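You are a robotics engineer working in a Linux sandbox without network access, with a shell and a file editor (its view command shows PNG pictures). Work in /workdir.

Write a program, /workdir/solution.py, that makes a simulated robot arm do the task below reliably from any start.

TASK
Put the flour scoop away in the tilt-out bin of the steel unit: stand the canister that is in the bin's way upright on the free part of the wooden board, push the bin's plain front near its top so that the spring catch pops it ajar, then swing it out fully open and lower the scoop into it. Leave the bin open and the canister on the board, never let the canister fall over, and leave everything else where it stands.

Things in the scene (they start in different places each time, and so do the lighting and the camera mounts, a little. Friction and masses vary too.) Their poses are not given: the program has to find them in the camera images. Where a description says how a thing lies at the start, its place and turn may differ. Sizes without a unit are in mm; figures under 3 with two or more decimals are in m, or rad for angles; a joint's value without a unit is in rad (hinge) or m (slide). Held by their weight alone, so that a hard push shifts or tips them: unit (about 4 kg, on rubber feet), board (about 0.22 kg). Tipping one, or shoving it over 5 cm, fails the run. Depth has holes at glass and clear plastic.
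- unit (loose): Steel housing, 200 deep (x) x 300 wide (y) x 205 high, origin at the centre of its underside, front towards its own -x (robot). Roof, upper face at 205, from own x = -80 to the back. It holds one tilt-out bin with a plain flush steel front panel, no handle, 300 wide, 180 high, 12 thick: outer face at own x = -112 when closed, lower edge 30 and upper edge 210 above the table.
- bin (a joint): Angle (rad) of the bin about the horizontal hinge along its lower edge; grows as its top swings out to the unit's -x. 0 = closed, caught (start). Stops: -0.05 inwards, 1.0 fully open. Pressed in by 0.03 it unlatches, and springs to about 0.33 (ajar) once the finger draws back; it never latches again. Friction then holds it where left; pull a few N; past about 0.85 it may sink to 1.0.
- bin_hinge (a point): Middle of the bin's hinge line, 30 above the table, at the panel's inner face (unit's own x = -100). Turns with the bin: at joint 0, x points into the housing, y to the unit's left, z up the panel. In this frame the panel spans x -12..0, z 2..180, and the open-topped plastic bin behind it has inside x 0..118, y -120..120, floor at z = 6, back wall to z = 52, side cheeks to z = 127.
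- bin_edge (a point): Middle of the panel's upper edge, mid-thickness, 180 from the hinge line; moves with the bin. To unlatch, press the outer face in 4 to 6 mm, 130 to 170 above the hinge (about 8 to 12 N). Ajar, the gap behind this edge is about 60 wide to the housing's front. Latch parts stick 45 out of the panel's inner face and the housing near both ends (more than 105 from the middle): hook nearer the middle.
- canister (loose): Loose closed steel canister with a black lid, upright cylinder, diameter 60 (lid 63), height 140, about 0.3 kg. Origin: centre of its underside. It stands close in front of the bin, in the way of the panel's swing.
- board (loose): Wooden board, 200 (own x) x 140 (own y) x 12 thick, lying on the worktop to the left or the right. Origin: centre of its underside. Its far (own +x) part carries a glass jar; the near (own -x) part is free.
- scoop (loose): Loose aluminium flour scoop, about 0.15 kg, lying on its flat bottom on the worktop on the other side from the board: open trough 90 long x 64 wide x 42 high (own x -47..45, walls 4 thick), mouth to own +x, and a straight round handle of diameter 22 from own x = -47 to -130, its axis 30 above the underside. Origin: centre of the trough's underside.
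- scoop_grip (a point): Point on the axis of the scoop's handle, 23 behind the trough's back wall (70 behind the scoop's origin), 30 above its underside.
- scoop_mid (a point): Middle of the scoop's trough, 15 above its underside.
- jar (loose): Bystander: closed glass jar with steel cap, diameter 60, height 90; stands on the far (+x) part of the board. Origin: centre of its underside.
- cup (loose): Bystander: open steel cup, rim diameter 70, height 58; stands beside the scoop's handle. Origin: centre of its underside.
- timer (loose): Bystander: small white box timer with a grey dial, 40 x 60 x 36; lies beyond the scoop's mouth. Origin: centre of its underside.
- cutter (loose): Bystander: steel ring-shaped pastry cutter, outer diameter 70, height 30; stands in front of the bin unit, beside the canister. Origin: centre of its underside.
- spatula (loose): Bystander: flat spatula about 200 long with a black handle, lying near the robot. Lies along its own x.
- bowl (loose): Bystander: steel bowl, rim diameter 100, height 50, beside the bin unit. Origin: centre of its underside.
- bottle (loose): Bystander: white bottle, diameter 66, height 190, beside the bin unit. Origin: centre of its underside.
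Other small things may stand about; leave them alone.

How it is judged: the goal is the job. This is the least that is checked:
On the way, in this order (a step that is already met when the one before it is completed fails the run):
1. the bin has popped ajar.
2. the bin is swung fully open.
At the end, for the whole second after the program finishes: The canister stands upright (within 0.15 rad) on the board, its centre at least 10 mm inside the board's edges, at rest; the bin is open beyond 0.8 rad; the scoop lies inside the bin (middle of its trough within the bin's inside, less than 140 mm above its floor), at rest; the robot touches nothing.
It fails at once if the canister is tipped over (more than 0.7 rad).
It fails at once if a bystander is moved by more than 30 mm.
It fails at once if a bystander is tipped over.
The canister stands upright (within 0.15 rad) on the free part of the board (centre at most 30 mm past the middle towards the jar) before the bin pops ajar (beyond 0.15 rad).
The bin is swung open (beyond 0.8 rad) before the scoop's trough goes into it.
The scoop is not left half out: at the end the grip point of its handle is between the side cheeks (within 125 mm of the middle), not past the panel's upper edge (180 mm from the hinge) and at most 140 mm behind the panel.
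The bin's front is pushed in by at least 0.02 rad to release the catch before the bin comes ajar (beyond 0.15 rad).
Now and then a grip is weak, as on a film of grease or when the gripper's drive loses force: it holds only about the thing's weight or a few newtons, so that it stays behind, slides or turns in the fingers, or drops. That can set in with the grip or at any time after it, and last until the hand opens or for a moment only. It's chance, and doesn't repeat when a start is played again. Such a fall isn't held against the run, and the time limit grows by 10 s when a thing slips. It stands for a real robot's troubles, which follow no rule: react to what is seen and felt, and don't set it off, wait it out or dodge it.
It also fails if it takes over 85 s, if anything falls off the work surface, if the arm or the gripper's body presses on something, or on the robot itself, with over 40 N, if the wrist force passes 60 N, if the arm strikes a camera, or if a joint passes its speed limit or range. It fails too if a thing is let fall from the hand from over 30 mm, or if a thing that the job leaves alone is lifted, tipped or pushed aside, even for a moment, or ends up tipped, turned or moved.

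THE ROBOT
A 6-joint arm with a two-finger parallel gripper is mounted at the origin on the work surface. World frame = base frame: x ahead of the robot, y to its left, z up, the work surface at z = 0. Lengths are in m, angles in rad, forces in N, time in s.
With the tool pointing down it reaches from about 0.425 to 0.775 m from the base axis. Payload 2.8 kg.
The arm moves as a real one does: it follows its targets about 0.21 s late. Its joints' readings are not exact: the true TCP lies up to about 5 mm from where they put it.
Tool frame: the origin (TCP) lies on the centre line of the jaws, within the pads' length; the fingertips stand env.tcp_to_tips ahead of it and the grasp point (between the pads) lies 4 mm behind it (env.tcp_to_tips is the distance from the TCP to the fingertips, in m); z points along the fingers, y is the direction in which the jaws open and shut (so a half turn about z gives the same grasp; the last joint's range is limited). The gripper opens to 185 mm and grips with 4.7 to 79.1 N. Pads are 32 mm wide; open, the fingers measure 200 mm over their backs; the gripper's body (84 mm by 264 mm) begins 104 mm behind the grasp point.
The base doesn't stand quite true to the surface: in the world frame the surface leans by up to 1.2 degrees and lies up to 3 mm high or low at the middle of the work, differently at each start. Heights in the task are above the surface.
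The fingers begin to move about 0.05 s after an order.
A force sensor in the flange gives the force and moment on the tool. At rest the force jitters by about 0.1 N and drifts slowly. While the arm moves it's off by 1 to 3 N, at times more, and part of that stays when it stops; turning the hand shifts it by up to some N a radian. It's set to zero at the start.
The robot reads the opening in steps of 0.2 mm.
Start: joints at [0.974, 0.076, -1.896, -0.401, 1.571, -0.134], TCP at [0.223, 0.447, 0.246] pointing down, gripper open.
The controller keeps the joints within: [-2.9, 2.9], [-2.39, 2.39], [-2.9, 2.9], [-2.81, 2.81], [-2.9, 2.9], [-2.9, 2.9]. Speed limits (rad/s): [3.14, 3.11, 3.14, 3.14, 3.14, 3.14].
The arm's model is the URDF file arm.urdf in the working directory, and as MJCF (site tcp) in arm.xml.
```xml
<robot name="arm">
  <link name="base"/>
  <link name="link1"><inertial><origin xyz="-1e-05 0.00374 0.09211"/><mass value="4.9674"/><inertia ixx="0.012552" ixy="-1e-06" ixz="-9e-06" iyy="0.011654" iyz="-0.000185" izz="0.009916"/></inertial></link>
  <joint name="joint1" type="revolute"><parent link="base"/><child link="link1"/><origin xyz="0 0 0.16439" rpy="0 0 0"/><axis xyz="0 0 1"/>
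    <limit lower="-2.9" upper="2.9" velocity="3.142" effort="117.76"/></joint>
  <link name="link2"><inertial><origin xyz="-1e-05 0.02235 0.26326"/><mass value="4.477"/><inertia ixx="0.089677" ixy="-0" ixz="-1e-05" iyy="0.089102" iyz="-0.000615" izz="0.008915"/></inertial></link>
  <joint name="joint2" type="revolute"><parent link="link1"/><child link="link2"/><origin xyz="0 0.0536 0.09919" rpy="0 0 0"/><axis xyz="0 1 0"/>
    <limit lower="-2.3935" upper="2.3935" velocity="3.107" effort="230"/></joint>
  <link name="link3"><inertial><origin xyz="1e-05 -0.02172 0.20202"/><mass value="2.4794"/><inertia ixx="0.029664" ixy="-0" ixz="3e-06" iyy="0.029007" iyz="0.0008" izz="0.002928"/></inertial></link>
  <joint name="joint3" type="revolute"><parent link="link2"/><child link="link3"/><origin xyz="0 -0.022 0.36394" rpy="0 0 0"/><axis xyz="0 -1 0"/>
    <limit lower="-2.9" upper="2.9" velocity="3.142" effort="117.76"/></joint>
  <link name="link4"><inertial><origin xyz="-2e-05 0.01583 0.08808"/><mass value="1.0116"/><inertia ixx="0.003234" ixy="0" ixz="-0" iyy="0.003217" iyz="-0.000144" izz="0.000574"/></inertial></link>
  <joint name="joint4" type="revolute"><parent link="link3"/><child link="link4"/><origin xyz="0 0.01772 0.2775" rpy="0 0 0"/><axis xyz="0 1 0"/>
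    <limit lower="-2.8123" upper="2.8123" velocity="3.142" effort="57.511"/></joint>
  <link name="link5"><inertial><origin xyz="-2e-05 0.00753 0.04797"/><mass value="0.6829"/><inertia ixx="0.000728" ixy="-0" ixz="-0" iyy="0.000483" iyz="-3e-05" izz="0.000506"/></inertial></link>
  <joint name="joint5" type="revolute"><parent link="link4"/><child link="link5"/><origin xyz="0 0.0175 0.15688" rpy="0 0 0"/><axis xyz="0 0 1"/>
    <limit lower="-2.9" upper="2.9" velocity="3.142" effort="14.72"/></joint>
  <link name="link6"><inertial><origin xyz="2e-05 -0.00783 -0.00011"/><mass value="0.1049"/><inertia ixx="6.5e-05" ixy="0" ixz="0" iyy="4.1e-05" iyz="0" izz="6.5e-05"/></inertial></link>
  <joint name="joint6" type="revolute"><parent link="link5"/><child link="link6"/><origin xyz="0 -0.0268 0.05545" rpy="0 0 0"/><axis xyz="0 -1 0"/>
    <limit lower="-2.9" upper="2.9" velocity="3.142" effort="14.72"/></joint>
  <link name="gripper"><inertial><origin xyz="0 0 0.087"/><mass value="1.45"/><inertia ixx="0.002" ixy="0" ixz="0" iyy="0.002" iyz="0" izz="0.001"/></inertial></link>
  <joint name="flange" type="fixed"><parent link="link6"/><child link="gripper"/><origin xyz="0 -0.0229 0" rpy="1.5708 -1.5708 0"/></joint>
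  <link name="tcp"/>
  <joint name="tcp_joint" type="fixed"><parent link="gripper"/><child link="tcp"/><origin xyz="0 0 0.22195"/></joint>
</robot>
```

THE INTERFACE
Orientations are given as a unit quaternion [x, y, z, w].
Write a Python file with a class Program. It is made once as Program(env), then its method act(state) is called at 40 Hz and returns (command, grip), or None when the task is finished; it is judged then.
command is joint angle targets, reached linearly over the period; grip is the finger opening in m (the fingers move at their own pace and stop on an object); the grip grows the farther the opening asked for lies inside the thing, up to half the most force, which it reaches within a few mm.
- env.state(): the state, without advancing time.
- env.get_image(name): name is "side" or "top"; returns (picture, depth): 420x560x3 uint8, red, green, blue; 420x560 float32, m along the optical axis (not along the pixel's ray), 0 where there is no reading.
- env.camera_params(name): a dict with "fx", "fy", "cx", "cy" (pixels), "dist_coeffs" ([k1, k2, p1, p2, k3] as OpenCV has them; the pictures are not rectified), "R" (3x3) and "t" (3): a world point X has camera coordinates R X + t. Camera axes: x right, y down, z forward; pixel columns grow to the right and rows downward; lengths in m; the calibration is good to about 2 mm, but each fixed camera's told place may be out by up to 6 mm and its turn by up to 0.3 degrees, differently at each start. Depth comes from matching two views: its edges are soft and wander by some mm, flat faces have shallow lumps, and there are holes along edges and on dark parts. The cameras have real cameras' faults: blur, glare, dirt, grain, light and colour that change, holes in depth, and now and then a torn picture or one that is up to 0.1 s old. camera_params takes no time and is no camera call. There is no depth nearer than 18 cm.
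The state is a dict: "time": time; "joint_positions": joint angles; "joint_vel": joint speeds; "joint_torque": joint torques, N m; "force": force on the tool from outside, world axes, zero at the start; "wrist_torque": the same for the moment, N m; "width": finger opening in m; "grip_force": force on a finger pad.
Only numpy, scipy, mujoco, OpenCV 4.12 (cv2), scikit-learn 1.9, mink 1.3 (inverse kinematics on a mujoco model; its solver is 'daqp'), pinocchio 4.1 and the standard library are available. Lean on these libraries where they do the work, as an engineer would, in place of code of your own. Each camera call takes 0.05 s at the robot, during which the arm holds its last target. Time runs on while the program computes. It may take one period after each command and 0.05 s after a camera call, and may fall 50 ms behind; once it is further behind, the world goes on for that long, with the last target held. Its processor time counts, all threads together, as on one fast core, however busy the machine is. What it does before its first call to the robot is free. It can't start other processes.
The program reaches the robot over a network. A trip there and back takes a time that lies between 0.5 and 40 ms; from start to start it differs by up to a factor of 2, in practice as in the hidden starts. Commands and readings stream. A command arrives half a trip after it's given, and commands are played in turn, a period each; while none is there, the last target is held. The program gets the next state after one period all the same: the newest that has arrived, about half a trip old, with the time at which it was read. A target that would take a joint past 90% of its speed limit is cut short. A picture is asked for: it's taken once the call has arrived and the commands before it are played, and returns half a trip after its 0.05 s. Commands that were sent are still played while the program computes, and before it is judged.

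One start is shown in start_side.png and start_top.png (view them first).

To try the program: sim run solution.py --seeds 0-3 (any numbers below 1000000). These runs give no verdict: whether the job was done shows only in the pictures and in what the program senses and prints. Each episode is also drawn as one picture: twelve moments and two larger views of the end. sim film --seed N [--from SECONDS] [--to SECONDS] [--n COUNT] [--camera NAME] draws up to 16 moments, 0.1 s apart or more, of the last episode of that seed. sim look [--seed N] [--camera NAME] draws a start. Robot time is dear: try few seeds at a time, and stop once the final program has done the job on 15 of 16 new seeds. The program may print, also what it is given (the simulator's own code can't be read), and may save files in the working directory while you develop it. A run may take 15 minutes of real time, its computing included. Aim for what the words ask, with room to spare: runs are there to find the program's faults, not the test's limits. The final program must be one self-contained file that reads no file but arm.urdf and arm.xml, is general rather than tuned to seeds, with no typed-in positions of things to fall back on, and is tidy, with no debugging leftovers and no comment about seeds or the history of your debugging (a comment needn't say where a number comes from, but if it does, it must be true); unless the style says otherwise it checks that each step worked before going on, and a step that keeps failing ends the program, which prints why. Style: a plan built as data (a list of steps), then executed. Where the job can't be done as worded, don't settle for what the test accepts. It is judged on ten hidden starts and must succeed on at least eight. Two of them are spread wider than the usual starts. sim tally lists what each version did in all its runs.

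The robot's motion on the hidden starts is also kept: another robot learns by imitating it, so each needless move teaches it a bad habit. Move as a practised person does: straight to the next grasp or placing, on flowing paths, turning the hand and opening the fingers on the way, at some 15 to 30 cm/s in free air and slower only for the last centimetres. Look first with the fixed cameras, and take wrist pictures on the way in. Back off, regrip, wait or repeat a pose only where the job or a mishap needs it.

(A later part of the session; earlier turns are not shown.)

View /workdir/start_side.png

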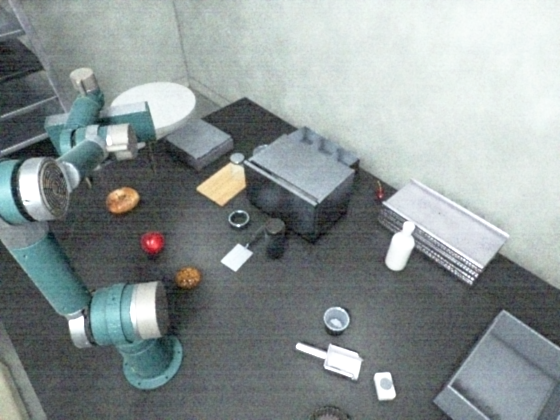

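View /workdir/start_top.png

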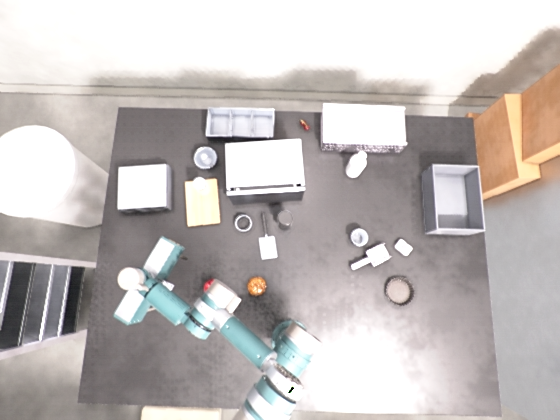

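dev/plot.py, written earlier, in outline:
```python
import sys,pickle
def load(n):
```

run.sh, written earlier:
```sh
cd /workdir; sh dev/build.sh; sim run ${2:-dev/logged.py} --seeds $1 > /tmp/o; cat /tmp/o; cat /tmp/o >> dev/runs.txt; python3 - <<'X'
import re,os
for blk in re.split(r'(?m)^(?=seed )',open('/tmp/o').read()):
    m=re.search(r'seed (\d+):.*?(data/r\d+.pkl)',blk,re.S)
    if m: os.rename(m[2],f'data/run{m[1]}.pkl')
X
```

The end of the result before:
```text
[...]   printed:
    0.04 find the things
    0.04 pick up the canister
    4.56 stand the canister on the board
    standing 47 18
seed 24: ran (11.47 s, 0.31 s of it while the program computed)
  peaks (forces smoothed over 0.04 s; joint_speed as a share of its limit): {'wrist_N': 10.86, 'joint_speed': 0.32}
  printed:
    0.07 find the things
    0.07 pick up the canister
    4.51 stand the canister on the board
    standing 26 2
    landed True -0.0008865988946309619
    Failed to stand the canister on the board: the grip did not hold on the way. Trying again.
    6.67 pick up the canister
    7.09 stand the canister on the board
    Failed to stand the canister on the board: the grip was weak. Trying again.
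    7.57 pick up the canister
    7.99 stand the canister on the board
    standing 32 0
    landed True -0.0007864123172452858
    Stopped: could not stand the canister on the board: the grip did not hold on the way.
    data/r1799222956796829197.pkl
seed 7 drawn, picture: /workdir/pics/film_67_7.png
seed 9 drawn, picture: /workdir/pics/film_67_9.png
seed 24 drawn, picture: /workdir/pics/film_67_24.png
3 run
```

```bash
cd /workdir; sim film --seed 9 --from 5.4 --to 6.14 --n 8; cat > dev/t_stand.py <<'E'
import sys;sys.path.insert(0,'dev')
from plot import *
ims=[]
for n in sys.argv[1:]:
    o,d=load(n);c=Camera.__new__(Camera);c.origin,c.rays,c.used=d['cams'][1]
    for t,name,(rgb,dep) in d['imgs'][6:]:
        i=np.searchsorted(o['t'],t)
        if name!='side' or not .05<o['width'][i]<.07 or o['act'][i,2]>.15: continue
        i0=np.flatnonzero((o['t']<t)&(o['width']>.07))[-1];b=o['cmd'][i0,:3]
        P=c.points(dep.ravel()[c.used]);P=P[apart(P,b)<.09]-[b[0],b[1],0]
        u=c.origin[:2]-b[:2];u/=np.linalg.norm(u);a=P[:,:2]@u;l=P[:,:2]@[-u[1],u[0]]
        im=np.full((450,450,3),255,np.uint8)
        for x,y,z in zip(a,l,P[:,2]):
            if abs(y)<.022: cv2.circle(im,(int(225+x*2500),int(420-z*2500)),2,(255,0,0),-1)
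        for x in(-.03,.03):cv2.line(im,(int(225+x*2500),0),(int(225+x*2500),450),(0,0,255))
        cv2.putText(im,'%s t%.1f lift %.0f lat %.0f'%(n,t,(o['act'][i+1,2]-b[2])*1e3,apart(o['act'][i+1],b)*1e3),(5,15),0,.5,(0,0,0))
        p=d['cp']['side'];X=p['R']@b+p['t'];uu,vv=int(p['fx']*X[0]/X[2]+p['cx']),int(p['fy']*X[1]/X[2]+p['cy'])
        ims.append(np.vstack([im,cv2.resize(rgb[vv-45:vv+45,uu-45:uu+45,::-1],(450,450))]))
cv2.imwrite('pics/z.png',np.hstack(ims))
E
python3 dev/t_stand.py 7 24
```

View /workdir/pics/z.png

View /workdir/pics/part_3_9.png

```text
picture: /workdir/pics/part_3_9.png
```

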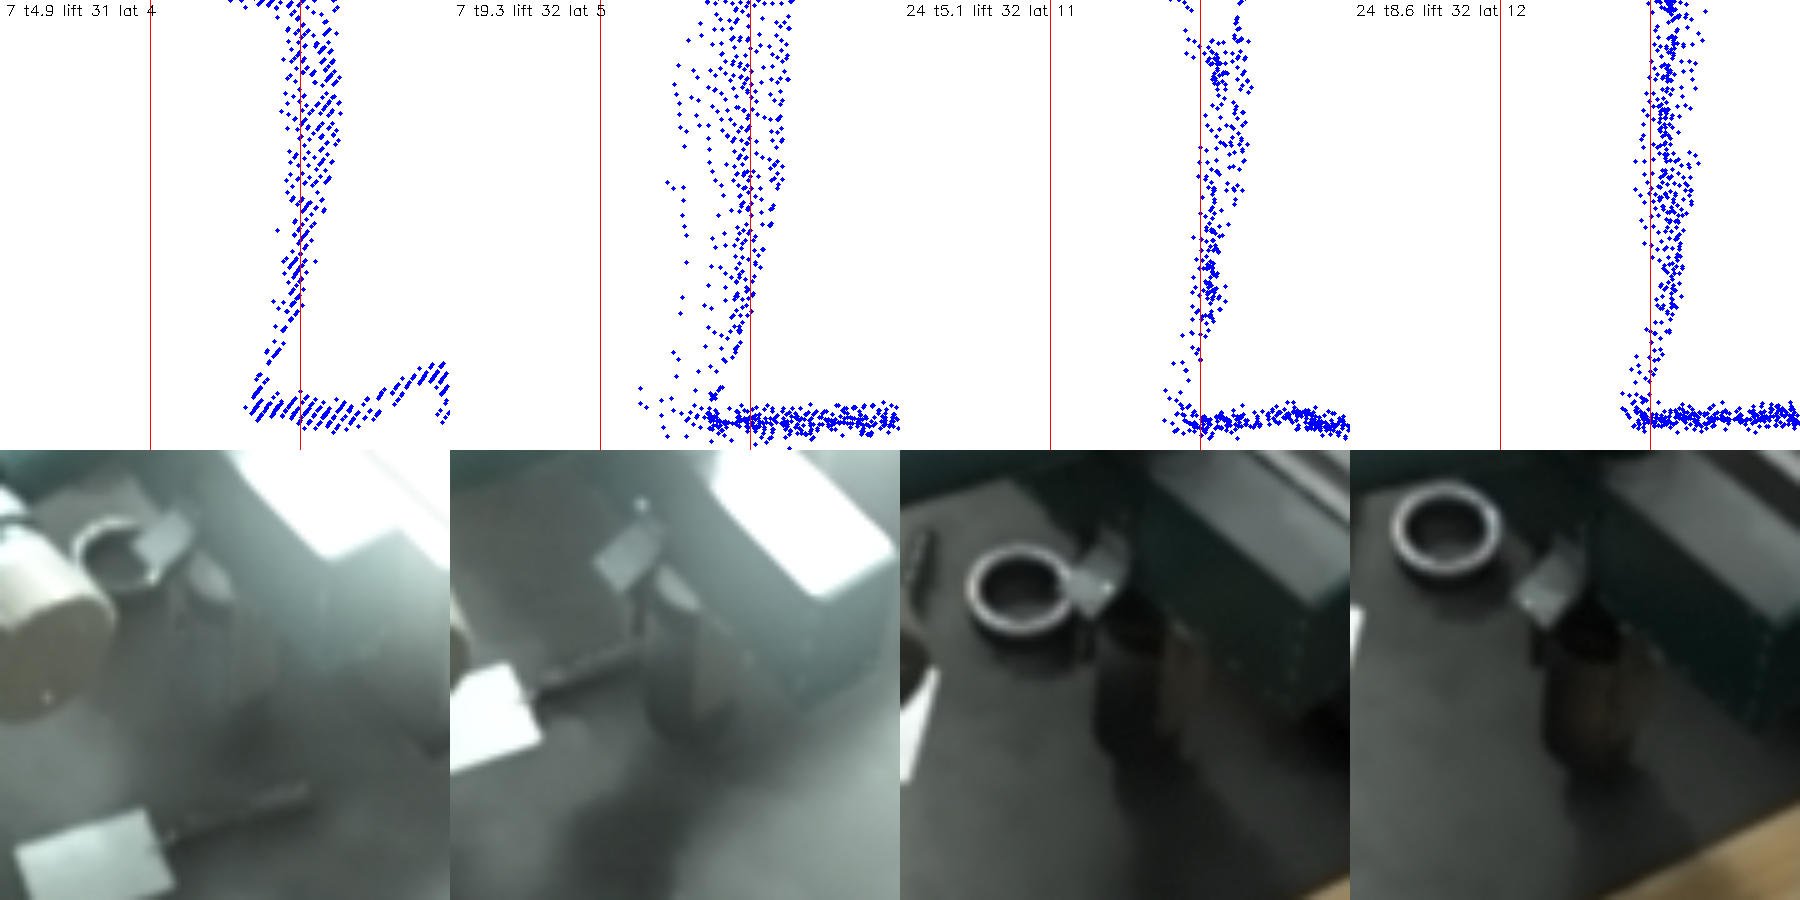

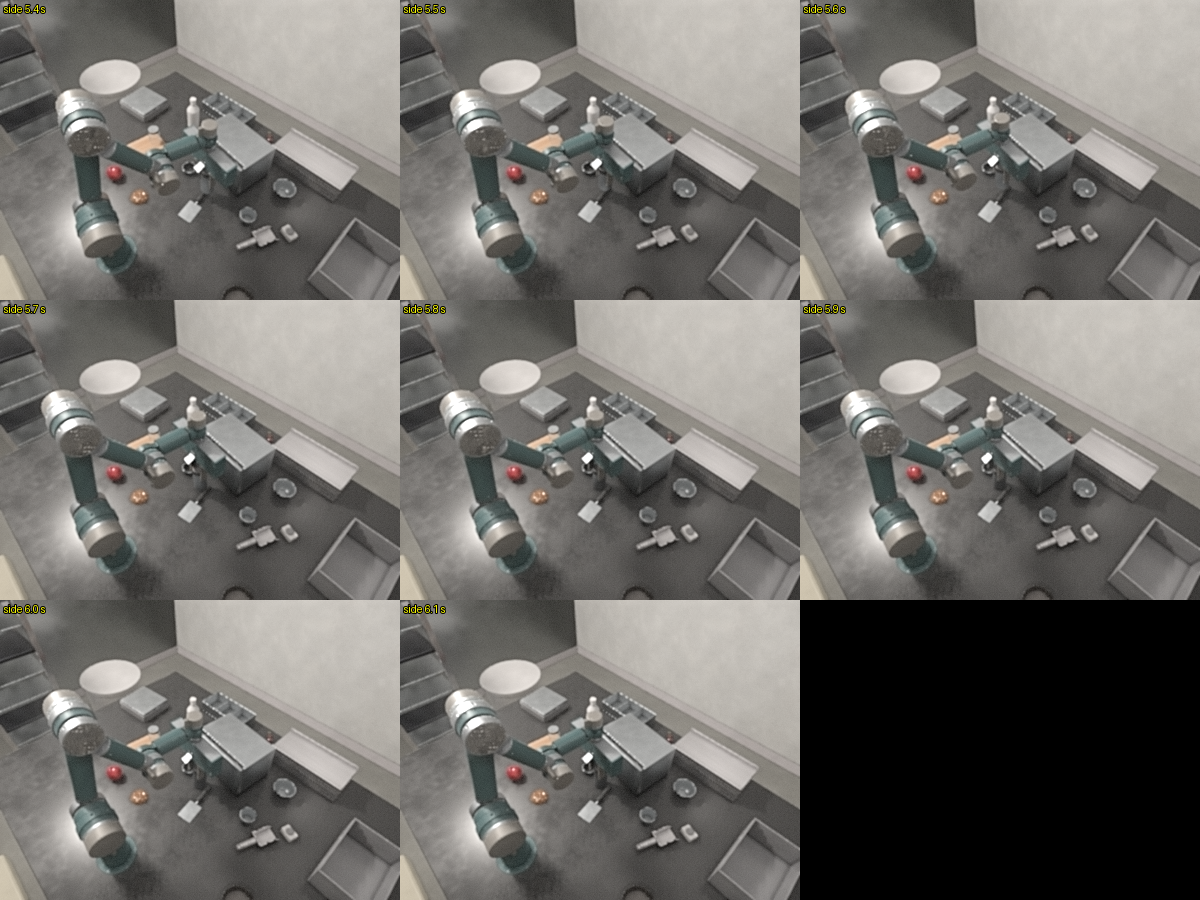

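```bash
cd /workdir && wc -l dev/*.py && cat dev/a_head.py dev/d_run.py
```

```bash
cd /workdir && cat dev/c_plan.py
```

```bash
cd /workdir && cat dev/b_perc.py; cat dev/inject.py dev/inject.txt dev/log.py dev/run.sh dev/t_plan.py
```

```text
   201 dev/a_head.py
   267 dev/b_perc.py
   266 dev/c_plan.py
   679 dev/d_run.py
     8 dev/dump.py
     6 dev/ed.py
    12 dev/grab.py
    31 dev/hm.py
    22 dev/inject.py
    16 dev/lid.py
    25 dev/log.py
  1438 dev/logged.py
    23 dev/p1.py
    26 dev/plot.py
    31 dev/t_drop.py
    16 dev/t_obs.py
    36 dev/t_perc.py
    46 dev/t_plan.py
    15 dev/t_shift.py
    19 dev/t_stand.py
    10 dev/view.py
  1460 dev/x.py
  4653 total
"""Put the flour scoop away in the tilt-out bin of the steel unit.

The job is the list PLAN at the end of this file; Program works through it and checks
each step. Things are found in the depth images of the two fixed cameras, and every
contact is ended by the wrist force.

All positions are in the table frame: the base frame, levelled so that the work surface
is z = 0. A place on the table is [x, y, yaw]. A hand pose is [x, y, z, yaw, roll, lean],
see hand_rotation.
"""
from collections import Counter, deque
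from dataclasses import dataclass
from itertools import product
from typing import Callable

import cv2
import mink
import mujoco
import numpy as np
from scipy import ndimage
from scipy.optimize import least_squares
from scipy.spatial import KDTree
from scipy.spatial.transform import Rotation

DT = 0.025
UP = np.array([0.0, 0.0, 1.0])

# Sizes of the things, each in its own frame, and of the gripper.
UNIT_LOW, UNIT_HIGH, ROOF_HEIGHT = np.array([-0.112, -0.150]), np.array([0.100, 0.150]), 0.205
HINGE = np.array([-0.100, 0.0, 0.030])
PANEL_HEIGHT, PANEL_THICKNESS, BIN_FLOOR = 0.180, 0.012, 0.006
BIN_AJAR, BIN_OPEN = 0.33, 1.0
CANISTER_RADIUS, CANISTER_HEIGHT = 0.0315, 0.140
BOARD_HALF, BOARD_THICKNESS = np.array([0.100, 0.070]), 0.012
JAR_RADIUS, JAR_HEIGHT = 0.030, 0.090
SCOOP_MOUTH, SCOOP_HEEL, SCOOP_END = 0.045, -0.047, -0.130
TROUGH_HALF_WIDTH, TROUGH_HEIGHT, TROUGH_WALL = 0.032, 0.042, 0.004
HANDLE_RADIUS, HANDLE_HEIGHT = 0.011, 0.030
PAD_HALF_WIDTH, FINGER_THICKNESS = 0.016, 0.0075
BODY_HALF, BODY_BEHIND_TCP = np.array([0.042, 0.132]), 0.108

# How the job is done.
CANISTER_GRIP_HEIGHTS = (0.060, 0.075, 0.090, 0.105)  # the lowest that leaves room for the gripper's body is used
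CANISTER_LIFT, CANISTER_SPOT = 0.045, -0.042
PRESS_HEIGHT, PRESS_LEAN, PRESS_DEPTH = 0.152, 0.25, 0.006
HOOK_RADIUS = 0.152
HANDLE_GRIPS = (-0.080, -0.095, -0.110)
FIRM_GRIP = 20.0  # N on a pad; a sound grip gives about 40
FAST, CARRY, NEAR, FEEL = 0.28, 0.20, 0.08, 0.020  # m/s
JOINT_SPEED = 2.2  # rad/s

# The part of the work surface that is mapped, and the map's cell size.
MAP_MIN, MAP_MAX, CELL = np.array([0.10, -0.72]), np.array([0.98, 0.72]), 0.004
MAP_SHAPE = tuple(np.round((MAP_MAX - MAP_MIN) / CELL).astype(int))
MAP_MIDDLE = (MAP_MIN + MAP_MAX) / 2
MAP_CEILING = 0.228  # anything higher is the robot


class StepFailed(Exception):
    """A step did not have its effect."""


# ------------------------------------------------------------------ geometry

def wrap(angle):
    return (angle + np.pi) % (2 * np.pi) - np.pi


def rot(axes, angles):
    return Rotation.from_euler(axes, angles).as_matrix()


def lattice(*axes):
    return np.stack(np.meshgrid(*axes, indexing="ij"), -1).reshape(-1, len(axes)).astype(float)


def box_distance(points, low, high):
    """Signed distance from points to an axis-aligned box."""
    out = np.maximum(np.subtract(low, points), np.subtract(points, high))
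    return np.linalg.norm(np.maximum(out, 0), axis=-1) + np.minimum(out.max(-1), 0)


def apart(a, b):
    """Horizontal distance between points, places or poses."""
    return np.linalg.norm(np.asarray(a)[..., :2] - np.asarray(b)[..., :2], axis=-1)


@dataclass
class Frame:
    """A frame's axes and origin in its parent frame."""
    axes: np.ndarray
    origin: np.ndarray

    @staticmethod
    def at(place, height=0.0):
        return Frame(rot("z", place[2]), np.array([place[0], place[1], height]))

    @staticmethod
    def of_hand(pose):
        return Frame(hand_rotation(pose), pose[:3])

    def outer(self, points):
        return np.asarray(points) @ self.axes.T + self.origin

    def own(self, points):
        return (np.asarray(points) - self.origin) @ self.axes

    def inverse(self):
        return Frame(self.axes.T, -self.origin @ self.axes)

    def __matmul__(self, child):
        return Frame(self.axes @ child.axes, self.outer(child.origin))


def bin_frame(unit, angle):
    return Frame.at(unit) @ Frame(rot("y", -angle), HINGE)


def hand_rotation(pose):
    """Tool axes for a pose, or for an array of poses.

    With all angles zero the fingers point down and the jaws open along y. Yaw turns the
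    hand about the vertical, roll tips the fingers to the left, lean tips them forwards.
    """
    return rot("ZXY", np.asarray(pose)[..., 3:] * [1, 1, -1]) * [1, -1, -1]


def hand_pose(position, rotation):
    angles = Rotation.from_matrix(rotation * [1, -1, -1]).as_euler("ZXY") * [1, 1, -1]
    return np.concatenate([position, angles], axis=-1)


def flipped(pose):
    """The same grasp with the two fingers swapped."""
    return np.r_[pose[:3], pose[3] + np.pi, -pose[4:]]


def shifted(pose, offset):
    return pose + np.r_[offset, 0, 0, 0]


def placed(poses, points):
    """Points fixed to the hand, in the table frame, for a pose or an array of poses."""
    return points @ np.swapaxes(hand_rotation(poses), -1, -2) + np.asarray(poses)[..., None, :3]


def span(difference):
    """Length of a step between hand poses, with a radian of turn counted as 16 cm."""
    return np.linalg.norm(difference * [1, 1, 1, 0.16, 0.16, 0.16], axis=-1)


@dataclass
class Scoop:
    """The scoop. Its frame lies on what it rests on, with x along the handle's axis."""
    frame: Frame
    quarter_turns: int = 0  # about the handle: 0 on its bottom, 1 or 3 on a side, 2 upside down

    @property
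    def axis_height(self):
        return (HANDLE_HEIGHT, TROUGH_HALF_WIDTH, TROUGH_HEIGHT - HANDLE_HEIGHT, TROUGH_HALF_WIDTH)[self.quarter_turns]

    def moved(self, frame):
        return Scoop(frame @ self.frame, self.quarter_turns)

    def boxes(self):
        """The trough's bottom, sides and back wall as (low, high) corners."""
        w, t, z0, z1 = TROUGH_HALF_WIDTH, TROUGH_WALL, -HANDLE_HEIGHT, TROUGH_HEIGHT - HANDLE_HEIGHT
        corners = np.array([[[SCOOP_HEEL, -w, z0], [SCOOP_MOUTH, w, z0 + t]],
                            [[SCOOP_HEEL, -w, z0], [SCOOP_MOUTH, t - w, z1]],
                            [[SCOOP_HEEL, w - t, z0], [SCOOP_MOUTH, w, z1]],
                            [[SCOOP_HEEL, -w, z0], [SCOOP_HEEL + t, w, z1]]])
        return np.sort(corners @ rot("x", self.quarter_turns * np.pi / 2).T + self.axis_height * UP, axis=1)

    def trough(self):
        """The trough's low and high corner."""
        boxes = self.boxes()
        return boxes[:, 0].min(0), boxes[:, 1].max(0)

    def outline(self):
        """Points over the trough's outside and along the handle."""
        low, high = self.trough()
        trough = lattice(np.linspace(low[0], high[0], 5), np.linspace(low[1], high[1], 3), [low[2], high[2]])
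        handle = lattice(np.linspace(SCOOP_END, SCOOP_HEEL, 5), [0], [self.axis_height - HANDLE_RADIUS])
        return self.frame.outer(np.vstack([trough, handle]))

    def top(self, x, y):
        """Height at own x, y as a depth camera sees it: thin walls come out wider and lower."""
        heights = (self.axis_height + 0.007) * ((x > SCOOP_END) & (x < SCOOP_HEEL) & (np.abs(y) < HANDLE_RADIUS + 0.002))
        for low, high in self.boxes():
            inside = (x > low[0] - 0.004) & (x < high[0] + 0.004) & (y > low[1] - 0.004) & (y < high[1] + 0.004)
            heights = np.maximum(heights, inside * high[2] * (0.7 if min(high[:2] - low[:2]) < 0.01 else 1.0))
        return heights

    def distance(self, points):
        """Distance from points to the scoop's surface."""
        own = self.frame.own(points)
        along = np.maximum(np.maximum(SCOOP_END - own[:, 0], own[:, 0] - SCOOP_HEEL), 0)
        across = np.hypot(own[:, 1], own[:, 2] - self.axis_height) - HANDLE_RADIUS
        return np.min([np.hypot(along, across)] + [np.abs(box_distance(own, *box)) for box in self.boxes()], axis=0)


# -------------------------------------------------------------------- motion

class Hand:
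    """Motions of the hand, as generators that give one (joints, grip) command per period."""

    def __init__(self, env):
        self.kinematics = Kinematics()
        self.tips = env.tcp_to_tips
        self.state = self.joints = self.pose = self.grip = None  # the last three are what was last commanded
        self.forces = deque(maxlen=12)
        self.held_width = None

    def start(self, table):
        self.kinematics.table = table
        self.joints, self.grip = self.state["joint_positions"], self.state["width"]
        self.pose = self.actual()

    def sense(self, state):
        self.state = state
        self.forces.appendleft(state["force"])

    def actual(self):
        return self.kinematics.forward(self.state["joint_positions"])

    def points(self, opening):
        return np.vstack([BODY_POINTS, finger_points(opening, self.tips)])

    def resistance(self, direction):
        """By how much the force against this direction has just risen. The sensor's offset drifts too much for more."""
        return (np.mean(list(self.forces)[-5:], axis=0) - self.forces[0]) @ direction

    def lost_load(self):
        return self.held_width is not None and self.state["width"] < self.held_width - 0.007

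    def is_loaded(self):
        return self.held_width is not None and not self.lost_load()

    def grip_is_weak(self):
        return self.held_width is not None and self.state["grip_force"] < FIRM_GRIP

    def command(self, pose):
        self.pose = pose
        self.joints, _ = self.kinematics.inverse(pose, self.joints, 3)
        return self.joints, self.grip

    def move(self, waypoints, speed, slow_zones=(), until=None, settle=None, grip=None, grip_after=0.0):
        """Flow through the waypoints; return whether until() cut the way short.

        The fingers go to `grip` once the hand is `grip_after` on its way. With `settle`, the move
        lasts until the arm, which lags, is that near its end.
        """
        start = self.pose
        path = trajectory([start, *waypoints], speed, slow_zones)
        for tick, pose in enumerate([*path, *[path[-1]] * (20 if settle else 0)]):
            if self.lost_load():
                raise StepFailed("it slipped out of the fingers")
            if until and until():
                return True
            if tick >= len(path) and span(self.actual() - pose) < settle:
                break
            if grip is not None and (tick == len(path) - 1 or np.linalg.norm(self.actual()[:3] - start[:3]) >= grip_after):
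                self.grip, grip = grip, None
            before = self.joints
            joints, _ = self.command(pose)
            for share in np.linspace(0, 1, int(np.abs(joints - before).max() / (JOINT_SPEED * DT)) + 2)[1:]:
                yield before + share * (joints - before), self.grip
        return False

    def stay(self):
        """Take the target back to where the arm is."""
        self.pose = self.actual()

    def close(self, width):
        """Close the fingers on a thing of this width."""
        self.grip = max(width - 0.025, 0.0)
        widths = deque(maxlen=5)
        for tick in range(60):
            yield self.command(self.pose)
            widths.append(self.state["width"])
            if self.state["grip_force"] > 1.5 * FIRM_GRIP or (tick > 8 and np.ptp(widths) < 0.0005):
                break
        yield self.command(self.pose)
        if abs(self.state["width"] - width) > 0.006:
            raise StepFailed(f"the fingers closed to {self.state['width'] * 1000:.0f} mm")
        self.held_width = width

    def release(self, opening):
        self.held_width, self.grip = None, opening
        for _ in range(40):
            yield self.command(self.pose)
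            if self.state["width"] > opening - 0.014:
                return


# ------------------------------------------------------------------- the job

class Job:
    """What is known about the scene, and the actions and checks that the plan is made of.

    The canister, the scoop and the bin's angle are None while they are not known.
    """

    def __init__(self, env):
        self.env = env
        self.top, self.side = Camera(env, "top"), Camera(env, "side")
        self.hand = Hand(env)
        self.unit = self.board = self.clutter = None
        self.canister = self.scoop = None
        self.angle = 0.0
        self.presses = 0
        self.grasp = self.placement = self.grip_height = self.held_scoop = None
        self.scoop_stowed = False

    # ---- looking

    def survey(self):
        """Level and align the two cameras, and find all the things."""
        cameras = self.top, self.side
        depths = [camera.depth(3) for camera in cameras]
        if self.hand.pose is None:
            plane = np.mean([camera.level(depth) for camera, depth in zip(cameras, depths)], axis=0)
            self.hand.start(table_frame(np.r_[plane[:2], np.clip(plane[2], -0.003, 0.003)]))
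        clouds = [camera.points(depth) for camera, depth in zip(cameras, depths)]
        heights = height_map(np.vstack(clouds))
        rough = find_unit(heights)
        units = [fit_unit(cloud, rough) for cloud in clouds]
        lid = find_disc(heights, CANISTER_HEIGHT, CANISTER_RADIUS, around(Frame.at(rough).outer([-0.22, 0, 0]), 0.17))
        if lid is None:
            raise StepFailed("the canister is not to be seen")
        lids = [fit_disc(cloud, lid, CANISTER_HEIGHT, CANISTER_RADIUS) for cloud in clouds]
        differences = [units[0][:2] - units[1][:2]]
        if all(fit is not None for fit in lids):
            differences.append(lids[0] - lids[1])
            lid = np.mean(lids, axis=0)
        # Each camera's calibration is out a little: they meet in the middle.
        for camera, cloud, share in zip(cameras, clouds, (-0.5, 0.5)):
            shift = share * np.r_[np.mean(differences, axis=0), 0]
            camera.origin = camera.origin + shift
            cloud += shift
        points = np.vstack(clouds)
        self.unit, self.canister = np.mean(units, axis=0), np.r_[lid, 0]
        self.board = find_board(height_map(points))
        self.scoop, _ = find_scoop(points, within_reach())
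        points = points[points[:, 2] > 0.013]
        modelled = ((box_distance(Frame.at(self.unit).own(points)[:, :2], UNIT_LOW, UNIT_HIGH) < 0.014)
                    | (apart(points, lid) < CANISTER_RADIUS + 0.014))
        if self.scoop:
            modelled |= self.scoop.distance(points) < 0.02
        board = lattice(*[np.arange(-half, half, CELL) for half in BOARD_HALF], [BOARD_THICKNESS])
        self.clutter = np.vstack([without_strays(points[~modelled]), Frame.at(self.board).outer(board)])
        yield from ()

    def look(self, cameras, frames=1, ceiling=MAP_CEILING):
< truncated lines 378-621 >
...angle()
        if self.bin_is_shut():
            raise StepFailed("the catch has not let go")

    def swing_bin(self):
        hand, angle = self.hand, min(self.angle, BIN_OPEN - 0.15)
        entry = self.behind_panel(angle, self.hooking(angle)[2])
        way = [entry]
        if apart(hand.pose, entry) > 0.02 or hand.pose[2] < entry[2] + 0.02:
            way = self.way_to(entry, 0.07 * UP, self.obstacles(), hand.points(0.0))
        arc = [self.hooking(a) for a in np.linspace(angle + 0.06, BIN_OPEN + 0.04, 7)]
        slow_zones = [(HOOK_RADIUS * (BIN_OPEN + 0.10 - angle), 0.12), (0.011, 0.8 * FEEL)]
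        onwards = -bin_frame(self.unit, BIN_OPEN).axes[:, 0]

        def at_stop():
            near_end = span(hand.actual() - self.hooking(BIN_OPEN)) < 0.012
            return hand.resistance(onwards) > (3 if near_end else 15)
        self.angle = None
        stopped = yield from hand.move([*way, *arc], FAST, slow_zones, at_stop, settle=0.002, grip=0.0)
        print("stop", stopped, (hand.actual() - self.hooking(BIN_OPEN))[:3] @ onwards)
        yield hand.command(shifted(hand.actual(), -0.002 * onwards))

    def check_open(self):
        self.read_angle()
        if self.bin_is_not_open():
            raise StepFailed("the bin is not fully open")

    # ---- the scoop

    def scoop_unknown(self):
        return self.scoop is None

    def scoop_is_out(self):
        return not self.scoop_stowed

    def scoop_is_hemmed_in(self):
        """Choose how to take the scoop to the bin, and tell whether there is no way."""
        if self.scoop_stowed:
            return False
        self.grasp, self.placement = self.choose_grasp(self.scoop, self.hand.pose, self.obstacles())
        return self.grasp is None

    def refind_scoop(self):
        """Look for the scoop inside the bin, then on its panel, on the table and on the roof."""
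        yield from self.uncover()
        seen = self.look([self.top, self.side], 3, ceiling=0.285)
        if scoop_inside(seen, self.unit):
            self.scoop_stowed = True
            return
        points = self.without_clutter(seen)
        unit, table = Frame.at(self.unit), Frame.at([0, 0, 0])
        panel = unit @ Frame(rot("y", np.pi / 2 - BIN_OPEN), HINGE) @ unit.inverse()
        on_panel = box_distance(bin_frame(self.unit, BIN_OPEN).own(points), [-0.02, -0.10, 0.02], [0.09, 0.10, 0.32]) < 0
        own = unit.own(points)
        on_table = ((box_distance(own[:, :2], [-0.19, UNIT_LOW[1]], UNIT_HIGH) > 0.012)
                    & (box_distance(own, [-0.27, UNIT_LOW[1], 0.075], [*UNIT_HIGH, 1]) > 0.012)
                    & (apart(points, self.canister) > CANISTER_RADIUS + 0.012))
        matches = []
        for support, subset in ((panel, points[on_panel]), (table, points[on_table]),
                                (Frame.at([0, 0, 0], ROOF_HEIGHT), points[points[:, 2] > ROOF_HEIGHT - 0.01])):
            level = support.own(subset)
            allowed = np.zeros(MAP_SHAPE, bool)
            allowed[cells(without_strays(level[level[:, 2] > 0.016]))] = True
            scoop, score = find_scoop(level, ndimage.binary_dilation(allowed, iterations=6) & within_reach(), range(4))
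            print("match", score, scoop and (scoop.moved(support).frame.origin, scoop.quarter_turns))
            if scoop:
                matches.append((score, scoop.moved(support)))
        if matches:
            _, self.scoop = max(matches, key=lambda match: match[0])
            return
        # A scoop that the arm hid at the start is part of the clutter.
        self.scoop, _ = find_scoop(seen[on_table], within_reach())
        if self.scoop is None:
            raise StepFailed("the scoop is not lying anywhere in view")
        self.clutter = self.clutter[self.scoop.distance(self.clutter) > 0.02]

    def first_reachable(self, placements, obstacles, below=np.inf):
        for cost, pose in placements[:30]:
            if cost >= below:
                break
            pose = self.hand.kinematics.reachable(pose, obstacles)
            if pose is not None:
                return cost, pose
        return np.inf, None

    def variants(self, grasp, obstacles):
        """The grasp with either finger on the left, as far as the arm can take it and lift."""
        reachable = self.hand.kinematics.reachable
        for pose in (grasp.pose, flipped(grasp.pose)):
            pose = reachable(pose, obstacles)
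            if pose is not None and reachable(shifted(pose, 0.14 * UP), obstacles) is not None:
                yield Grasp(pose, grasp.width, grasp.opening, grasp.cost)

    def choose_grasp(self, scoop, start, obstacles):
        """The best pair of a handle grasp and a pose in the bin; two Nones if there is none."""
        best_cost, best = np.inf, (None, None)
        for option in handle_grasps(scoop, obstacles, self.hand.tips)[:30]:
            if option.cost >= best_cost:
                break
            for grasp in self.variants(option, obstacles):
                held = scoop.moved(Frame.of_hand(grasp.pose).inverse())
                cost = grasp.cost + 0.03 * abs(grasp.pose[3] - start[3])
                extra, placement = self.first_reachable(bin_placements(held, self.unit, obstacles), obstacles, best_cost - cost)
                if placement is not None:
                    best_cost, best = cost + extra, (grasp, placement)
        return best

    def parking_for(self, grasp, obstacles):
        """The nearest pose to set the scoop down at from where it is easily taken to the bin, and that next grasp."""
        moves = lattice(np.arange(-0.28, 0.2, 0.04), np.arange(-0.28, 0.29, 0.04), [-self.scoop.frame.origin[2]],
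                        [0, 0.5, -0.5, 1.0, -1.0], [0], [0])
        goals = grasp.pose + moves[np.argsort(apart(moves, (0, 0)) + 0.08 * np.abs(moves[:, 3]))]
        goals = goals[np.abs(apart(goals, (0, 0)) - 0.56) < 0.12]
        held = self.scoop.moved(Frame.of_hand(grasp.pose).inverse())
        room = obstacles.room(placed(goals, np.vstack([self.hand.points(grasp.opening), held.outline()])))
        for goal in goals[room >= 0.02][:80]:
            scoop = held.moved(Frame.of_hand(goal))
            if any(option.cost < (0.45 if scoop.quarter_turns else 0.2) for option in handle_grasps(scoop, obstacles, self.hand.tips)):
                wound = self.hand.kinematics.reachable(goal, obstacles)
                if wound is not None and np.allclose(wound, goal):
                    next_grasp, _ = self.choose_grasp(scoop, goal, obstacles)
                    if next_grasp:
                        return goal, next_grasp
        return None, None

    def choose_shift(self, obstacles):
        """The best grasp to shift the scoop with, either way round as turns the hand less, and where to."""
        for option in shifting_grasps(self.scoop, obstacles, self.hand.tips)[:100]:
            choices = []
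            for grasp in self.variants(option, obstacles):
                goal, next_grasp = self.parking_for(grasp, obstacles)
                if goal is not None:
                    yaws = [self.hand.pose[3], grasp.pose[3], goal[3], next_grasp.pose[3]]
                    choices.append((np.abs(np.diff(yaws)).sum(), grasp, goal))
            if choices:
                return min(choices, key=lambda choice: choice[0])[1:]
        raise StepFailed("there is no room to take hold of the scoop")

    def take_scoop(self, grasp, obstacles):
        self.held_scoop, self.scoop = self.scoop.moved(Frame.of_hand(grasp.pose).inverse()), None
        yield from self.take(grasp, obstacles)

    def leave_scoop(self):
        self.scoop = self.held_scoop.moved(Frame.of_hand(self.grasp.pose))
        yield from self.abandon_lift()

    def way_with_scoop(self, rise, goal, arrive, obstacles):
        """A route for the held scoop, which is first drawn out if it lies under the open panel."""
        hand = self.hand
        points = np.vstack([hand.points(self.grasp.width), self.held_scoop.outline()])
        way = []
        if obstacles.room(placed(shifted(hand.pose, 0.05 * UP), points)) < 0:
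            distance, heading = lattice(np.arange(0.03, 0.2, 0.02), np.arange(0, 2 * np.pi, np.pi / 8)).T
            steps = np.zeros((len(distance), 6))
            steps[:, :2] = np.c_[np.cos(heading), np.sin(heading)] * distance[:, None]
            start, clutter = shifted(hand.pose, 0.008 * UP), Obstacles(self.clutter)
            for step in steps[obstacles.room(placed(start + steps, points)) >= 0.016]:
                passing = start + np.linspace(0.1, 1, 10)[:, None] * step
                if (clutter.room(placed(passing, points)).min() >= 0.004 and obstacles.room(placed(passing, BODY_POINTS)).min() > 0
                        and hand.kinematics.reachable(start + step, obstacles) is not None):
                    way = [start, start + step]
                    break
        return way + route(obstacles, points, (way or [hand.pose])[-1], rise * UP, goal, arrive)

    def shift_scoop(self):
        hand, obstacles = self.hand, self.obstacles()
        grasp, goal = self.choose_shift(obstacles)
        print("shift", grasp, goal)
        yield from self.take_scoop(grasp, obstacles)
        way = self.way_with_scoop(0.06, goal, 0.06 * UP, obstacles)
        if not (yield from self.lower(way, -UP, 2.0, give_up=self.weak_before_lift_off)):
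            yield from self.leave_scoop()
        yield from hand.release(grasp.opening)
        if hand.pose[2] > goal[2] + 0.01:
            raise StepFailed("the scoop did not come to rest where it should")
        self.scoop = self.held_scoop.moved(Frame.of_hand(goal))

    def check_scoop_is_free(self):
        if self.scoop_is_hemmed_in():
            raise StepFailed("there is still no room at the scoop's handle")

    def pick_scoop(self):
        print("grasp", self.grasp, self.placement)
        yield from self.take_scoop(self.grasp, self.obstacles())

    def into_bin(self):
        """The direction in which the scoop goes in: down, and a little in under the roof."""
        return Frame.at(self.unit).axes @ rot("y", -0.2) @ -UP

    def carry_scoop(self):
        over = shifted(self.placement, -0.16 * self.into_bin())
        way = self.way_with_scoop(0.14, over, np.zeros(3), self.obstacles())
        if (yield from self.hand.move(way, FAST, until=self.weak_before_lift_off, settle=0.03)):
            yield from self.leave_scoop()

    def check_held_scoop(self):
        """See whether the scoop has turned or slid in the fingers, and if so lay it down to suit."""
        obstacles = self.obstacles()
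        points = self.look([self.side], ceiling=self.hand.pose[2] + 0.06)
        points = points[(apart(points, self.hand.pose) < 0.19) & (points[:, 2] > 0.06)]
        points = points[obstacles.room(points[:, None]) >= 0.008]
        held = refit_held_scoop(Frame.of_hand(self.hand.actual()).own(points), self.held_scoop)
        if held is not self.held_scoop:
            placements = bin_placements(held, self.unit, obstacles, pitches=range(0, 70, 10))
            _, placement = self.first_reachable([p for p in placements if abs(wrap(p[1][3] - self.placement[3])) < 0.5
                                                 and np.hypot(*p[1][4:]) < 0.6], obstacles)
            print("replanned", placement)
            if placement is not None:
                self.held_scoop, self.placement = held, placement

    def lay_scoop(self):
        hand, down = self.hand, self.into_bin()
        yield from self.lower([shifted(self.placement, -0.08 * down), self.placement], down, 1.8)
        yield from hand.release(self.grasp.opening)
        yield from hand.move([shifted(hand.pose, -0.13 * down)], FAST, settle=0.02)

    def check_stowed(self):
        self.scoop_stowed = bool(self.measure(self.side, lambda points: scoop_inside(points, self.unit) or None))
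        if not self.scoop_stowed:
            raise StepFailed("the scoop is not seen to lie inside the bin")


# ------------------------------------------------------------------ the plan

@dataclass
class Step:
    name: str
    action: Callable
    check: Callable = None  # raises StepFailed if the action has not worked
    needed: Callable = None  # the step is skipped when this is false
    again_from: str = None  # the step to go back to after a failure; by default this one
    tries: int = 3


REFIND_CANISTER, REVIEW_BIN, REFIND_SCOOP = "find the canister again", "look at the bin again", "find the scoop again"

PLAN = [
    Step("find the things", Job.survey),
    Step(REFIND_CANISTER, Job.refind_canister, needed=Job.canister_unknown, tries=2),
    Step("pick up the canister", Job.pick_canister, needed=Job.canister_in_the_way, again_from=REFIND_CANISTER),
    Step("stand the canister on the board", Job.place_canister, needed=Job.canister_unknown, again_from=REFIND_CANISTER),
    Step(REVIEW_BIN, Job.review_bin, needed=Job.angle_unknown, tries=2),
    Step("go to the bin's front", Job.face_panel, Job.check_canister, Job.bin_is_shut, again_from=REFIND_CANISTER),
    Step("pop the bin ajar", Job.pop_bin, Job.check_ajar, Job.bin_is_shut, again_from=REVIEW_BIN),
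    Step("swing the bin open", Job.swing_bin, Job.check_open, Job.bin_is_not_open, again_from=REVIEW_BIN),
    Step(REFIND_SCOOP, Job.refind_scoop, needed=Job.scoop_unknown, tries=2),
    Step("shift the scoop into the open", Job.shift_scoop, Job.check_scoop_is_free, Job.scoop_is_hemmed_in, REFIND_SCOOP),
    Step("pick up the scoop", Job.pick_scoop, needed=Job.scoop_is_out, again_from=REFIND_SCOOP),
    Step("carry the scoop over the bin", Job.carry_scoop, Job.check_held_scoop, Job.scoop_is_out, REFIND_SCOOP),
    Step("lay the scoop in the bin", Job.lay_scoop, Job.check_stowed, Job.scoop_is_out, REFIND_SCOOP),
]


class Program:
    def __init__(self, env):
        cv2.setNumThreads(1)
        self.job = Job(env)
        self.commands = self.execute(PLAN)

    def execute(self, plan):
        names, failures = [step.name for step in plan], Counter()
        index = 0
        while index < len(plan):
            step = plan[index]
            index += 1
            try:
                if step.needed is None or step.needed(self.job):
                    print(f"{self.job.hand.state['time']:.2f} {step.name}")
                    yield from step.action(self.job)
                    if step.check:
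                        step.check(self.job)
            except StepFailed as failure:
                failures[step.name] += 1
                if failures[step.name] >= step.tries or self.job.hand.is_loaded():
                    print(f"Stopped: could not {step.name}: {failure}.")
                    return
                print(f"Failed to {step.name}: {failure}. Trying again.")
                index = names.index(step.again_from or step.name)
        print("Done: the canister is on the board and the scoop lies in the open bin.")

    def act(self, state):
        self.job.hand.sense(state)
        return next(self.commands, None)
```

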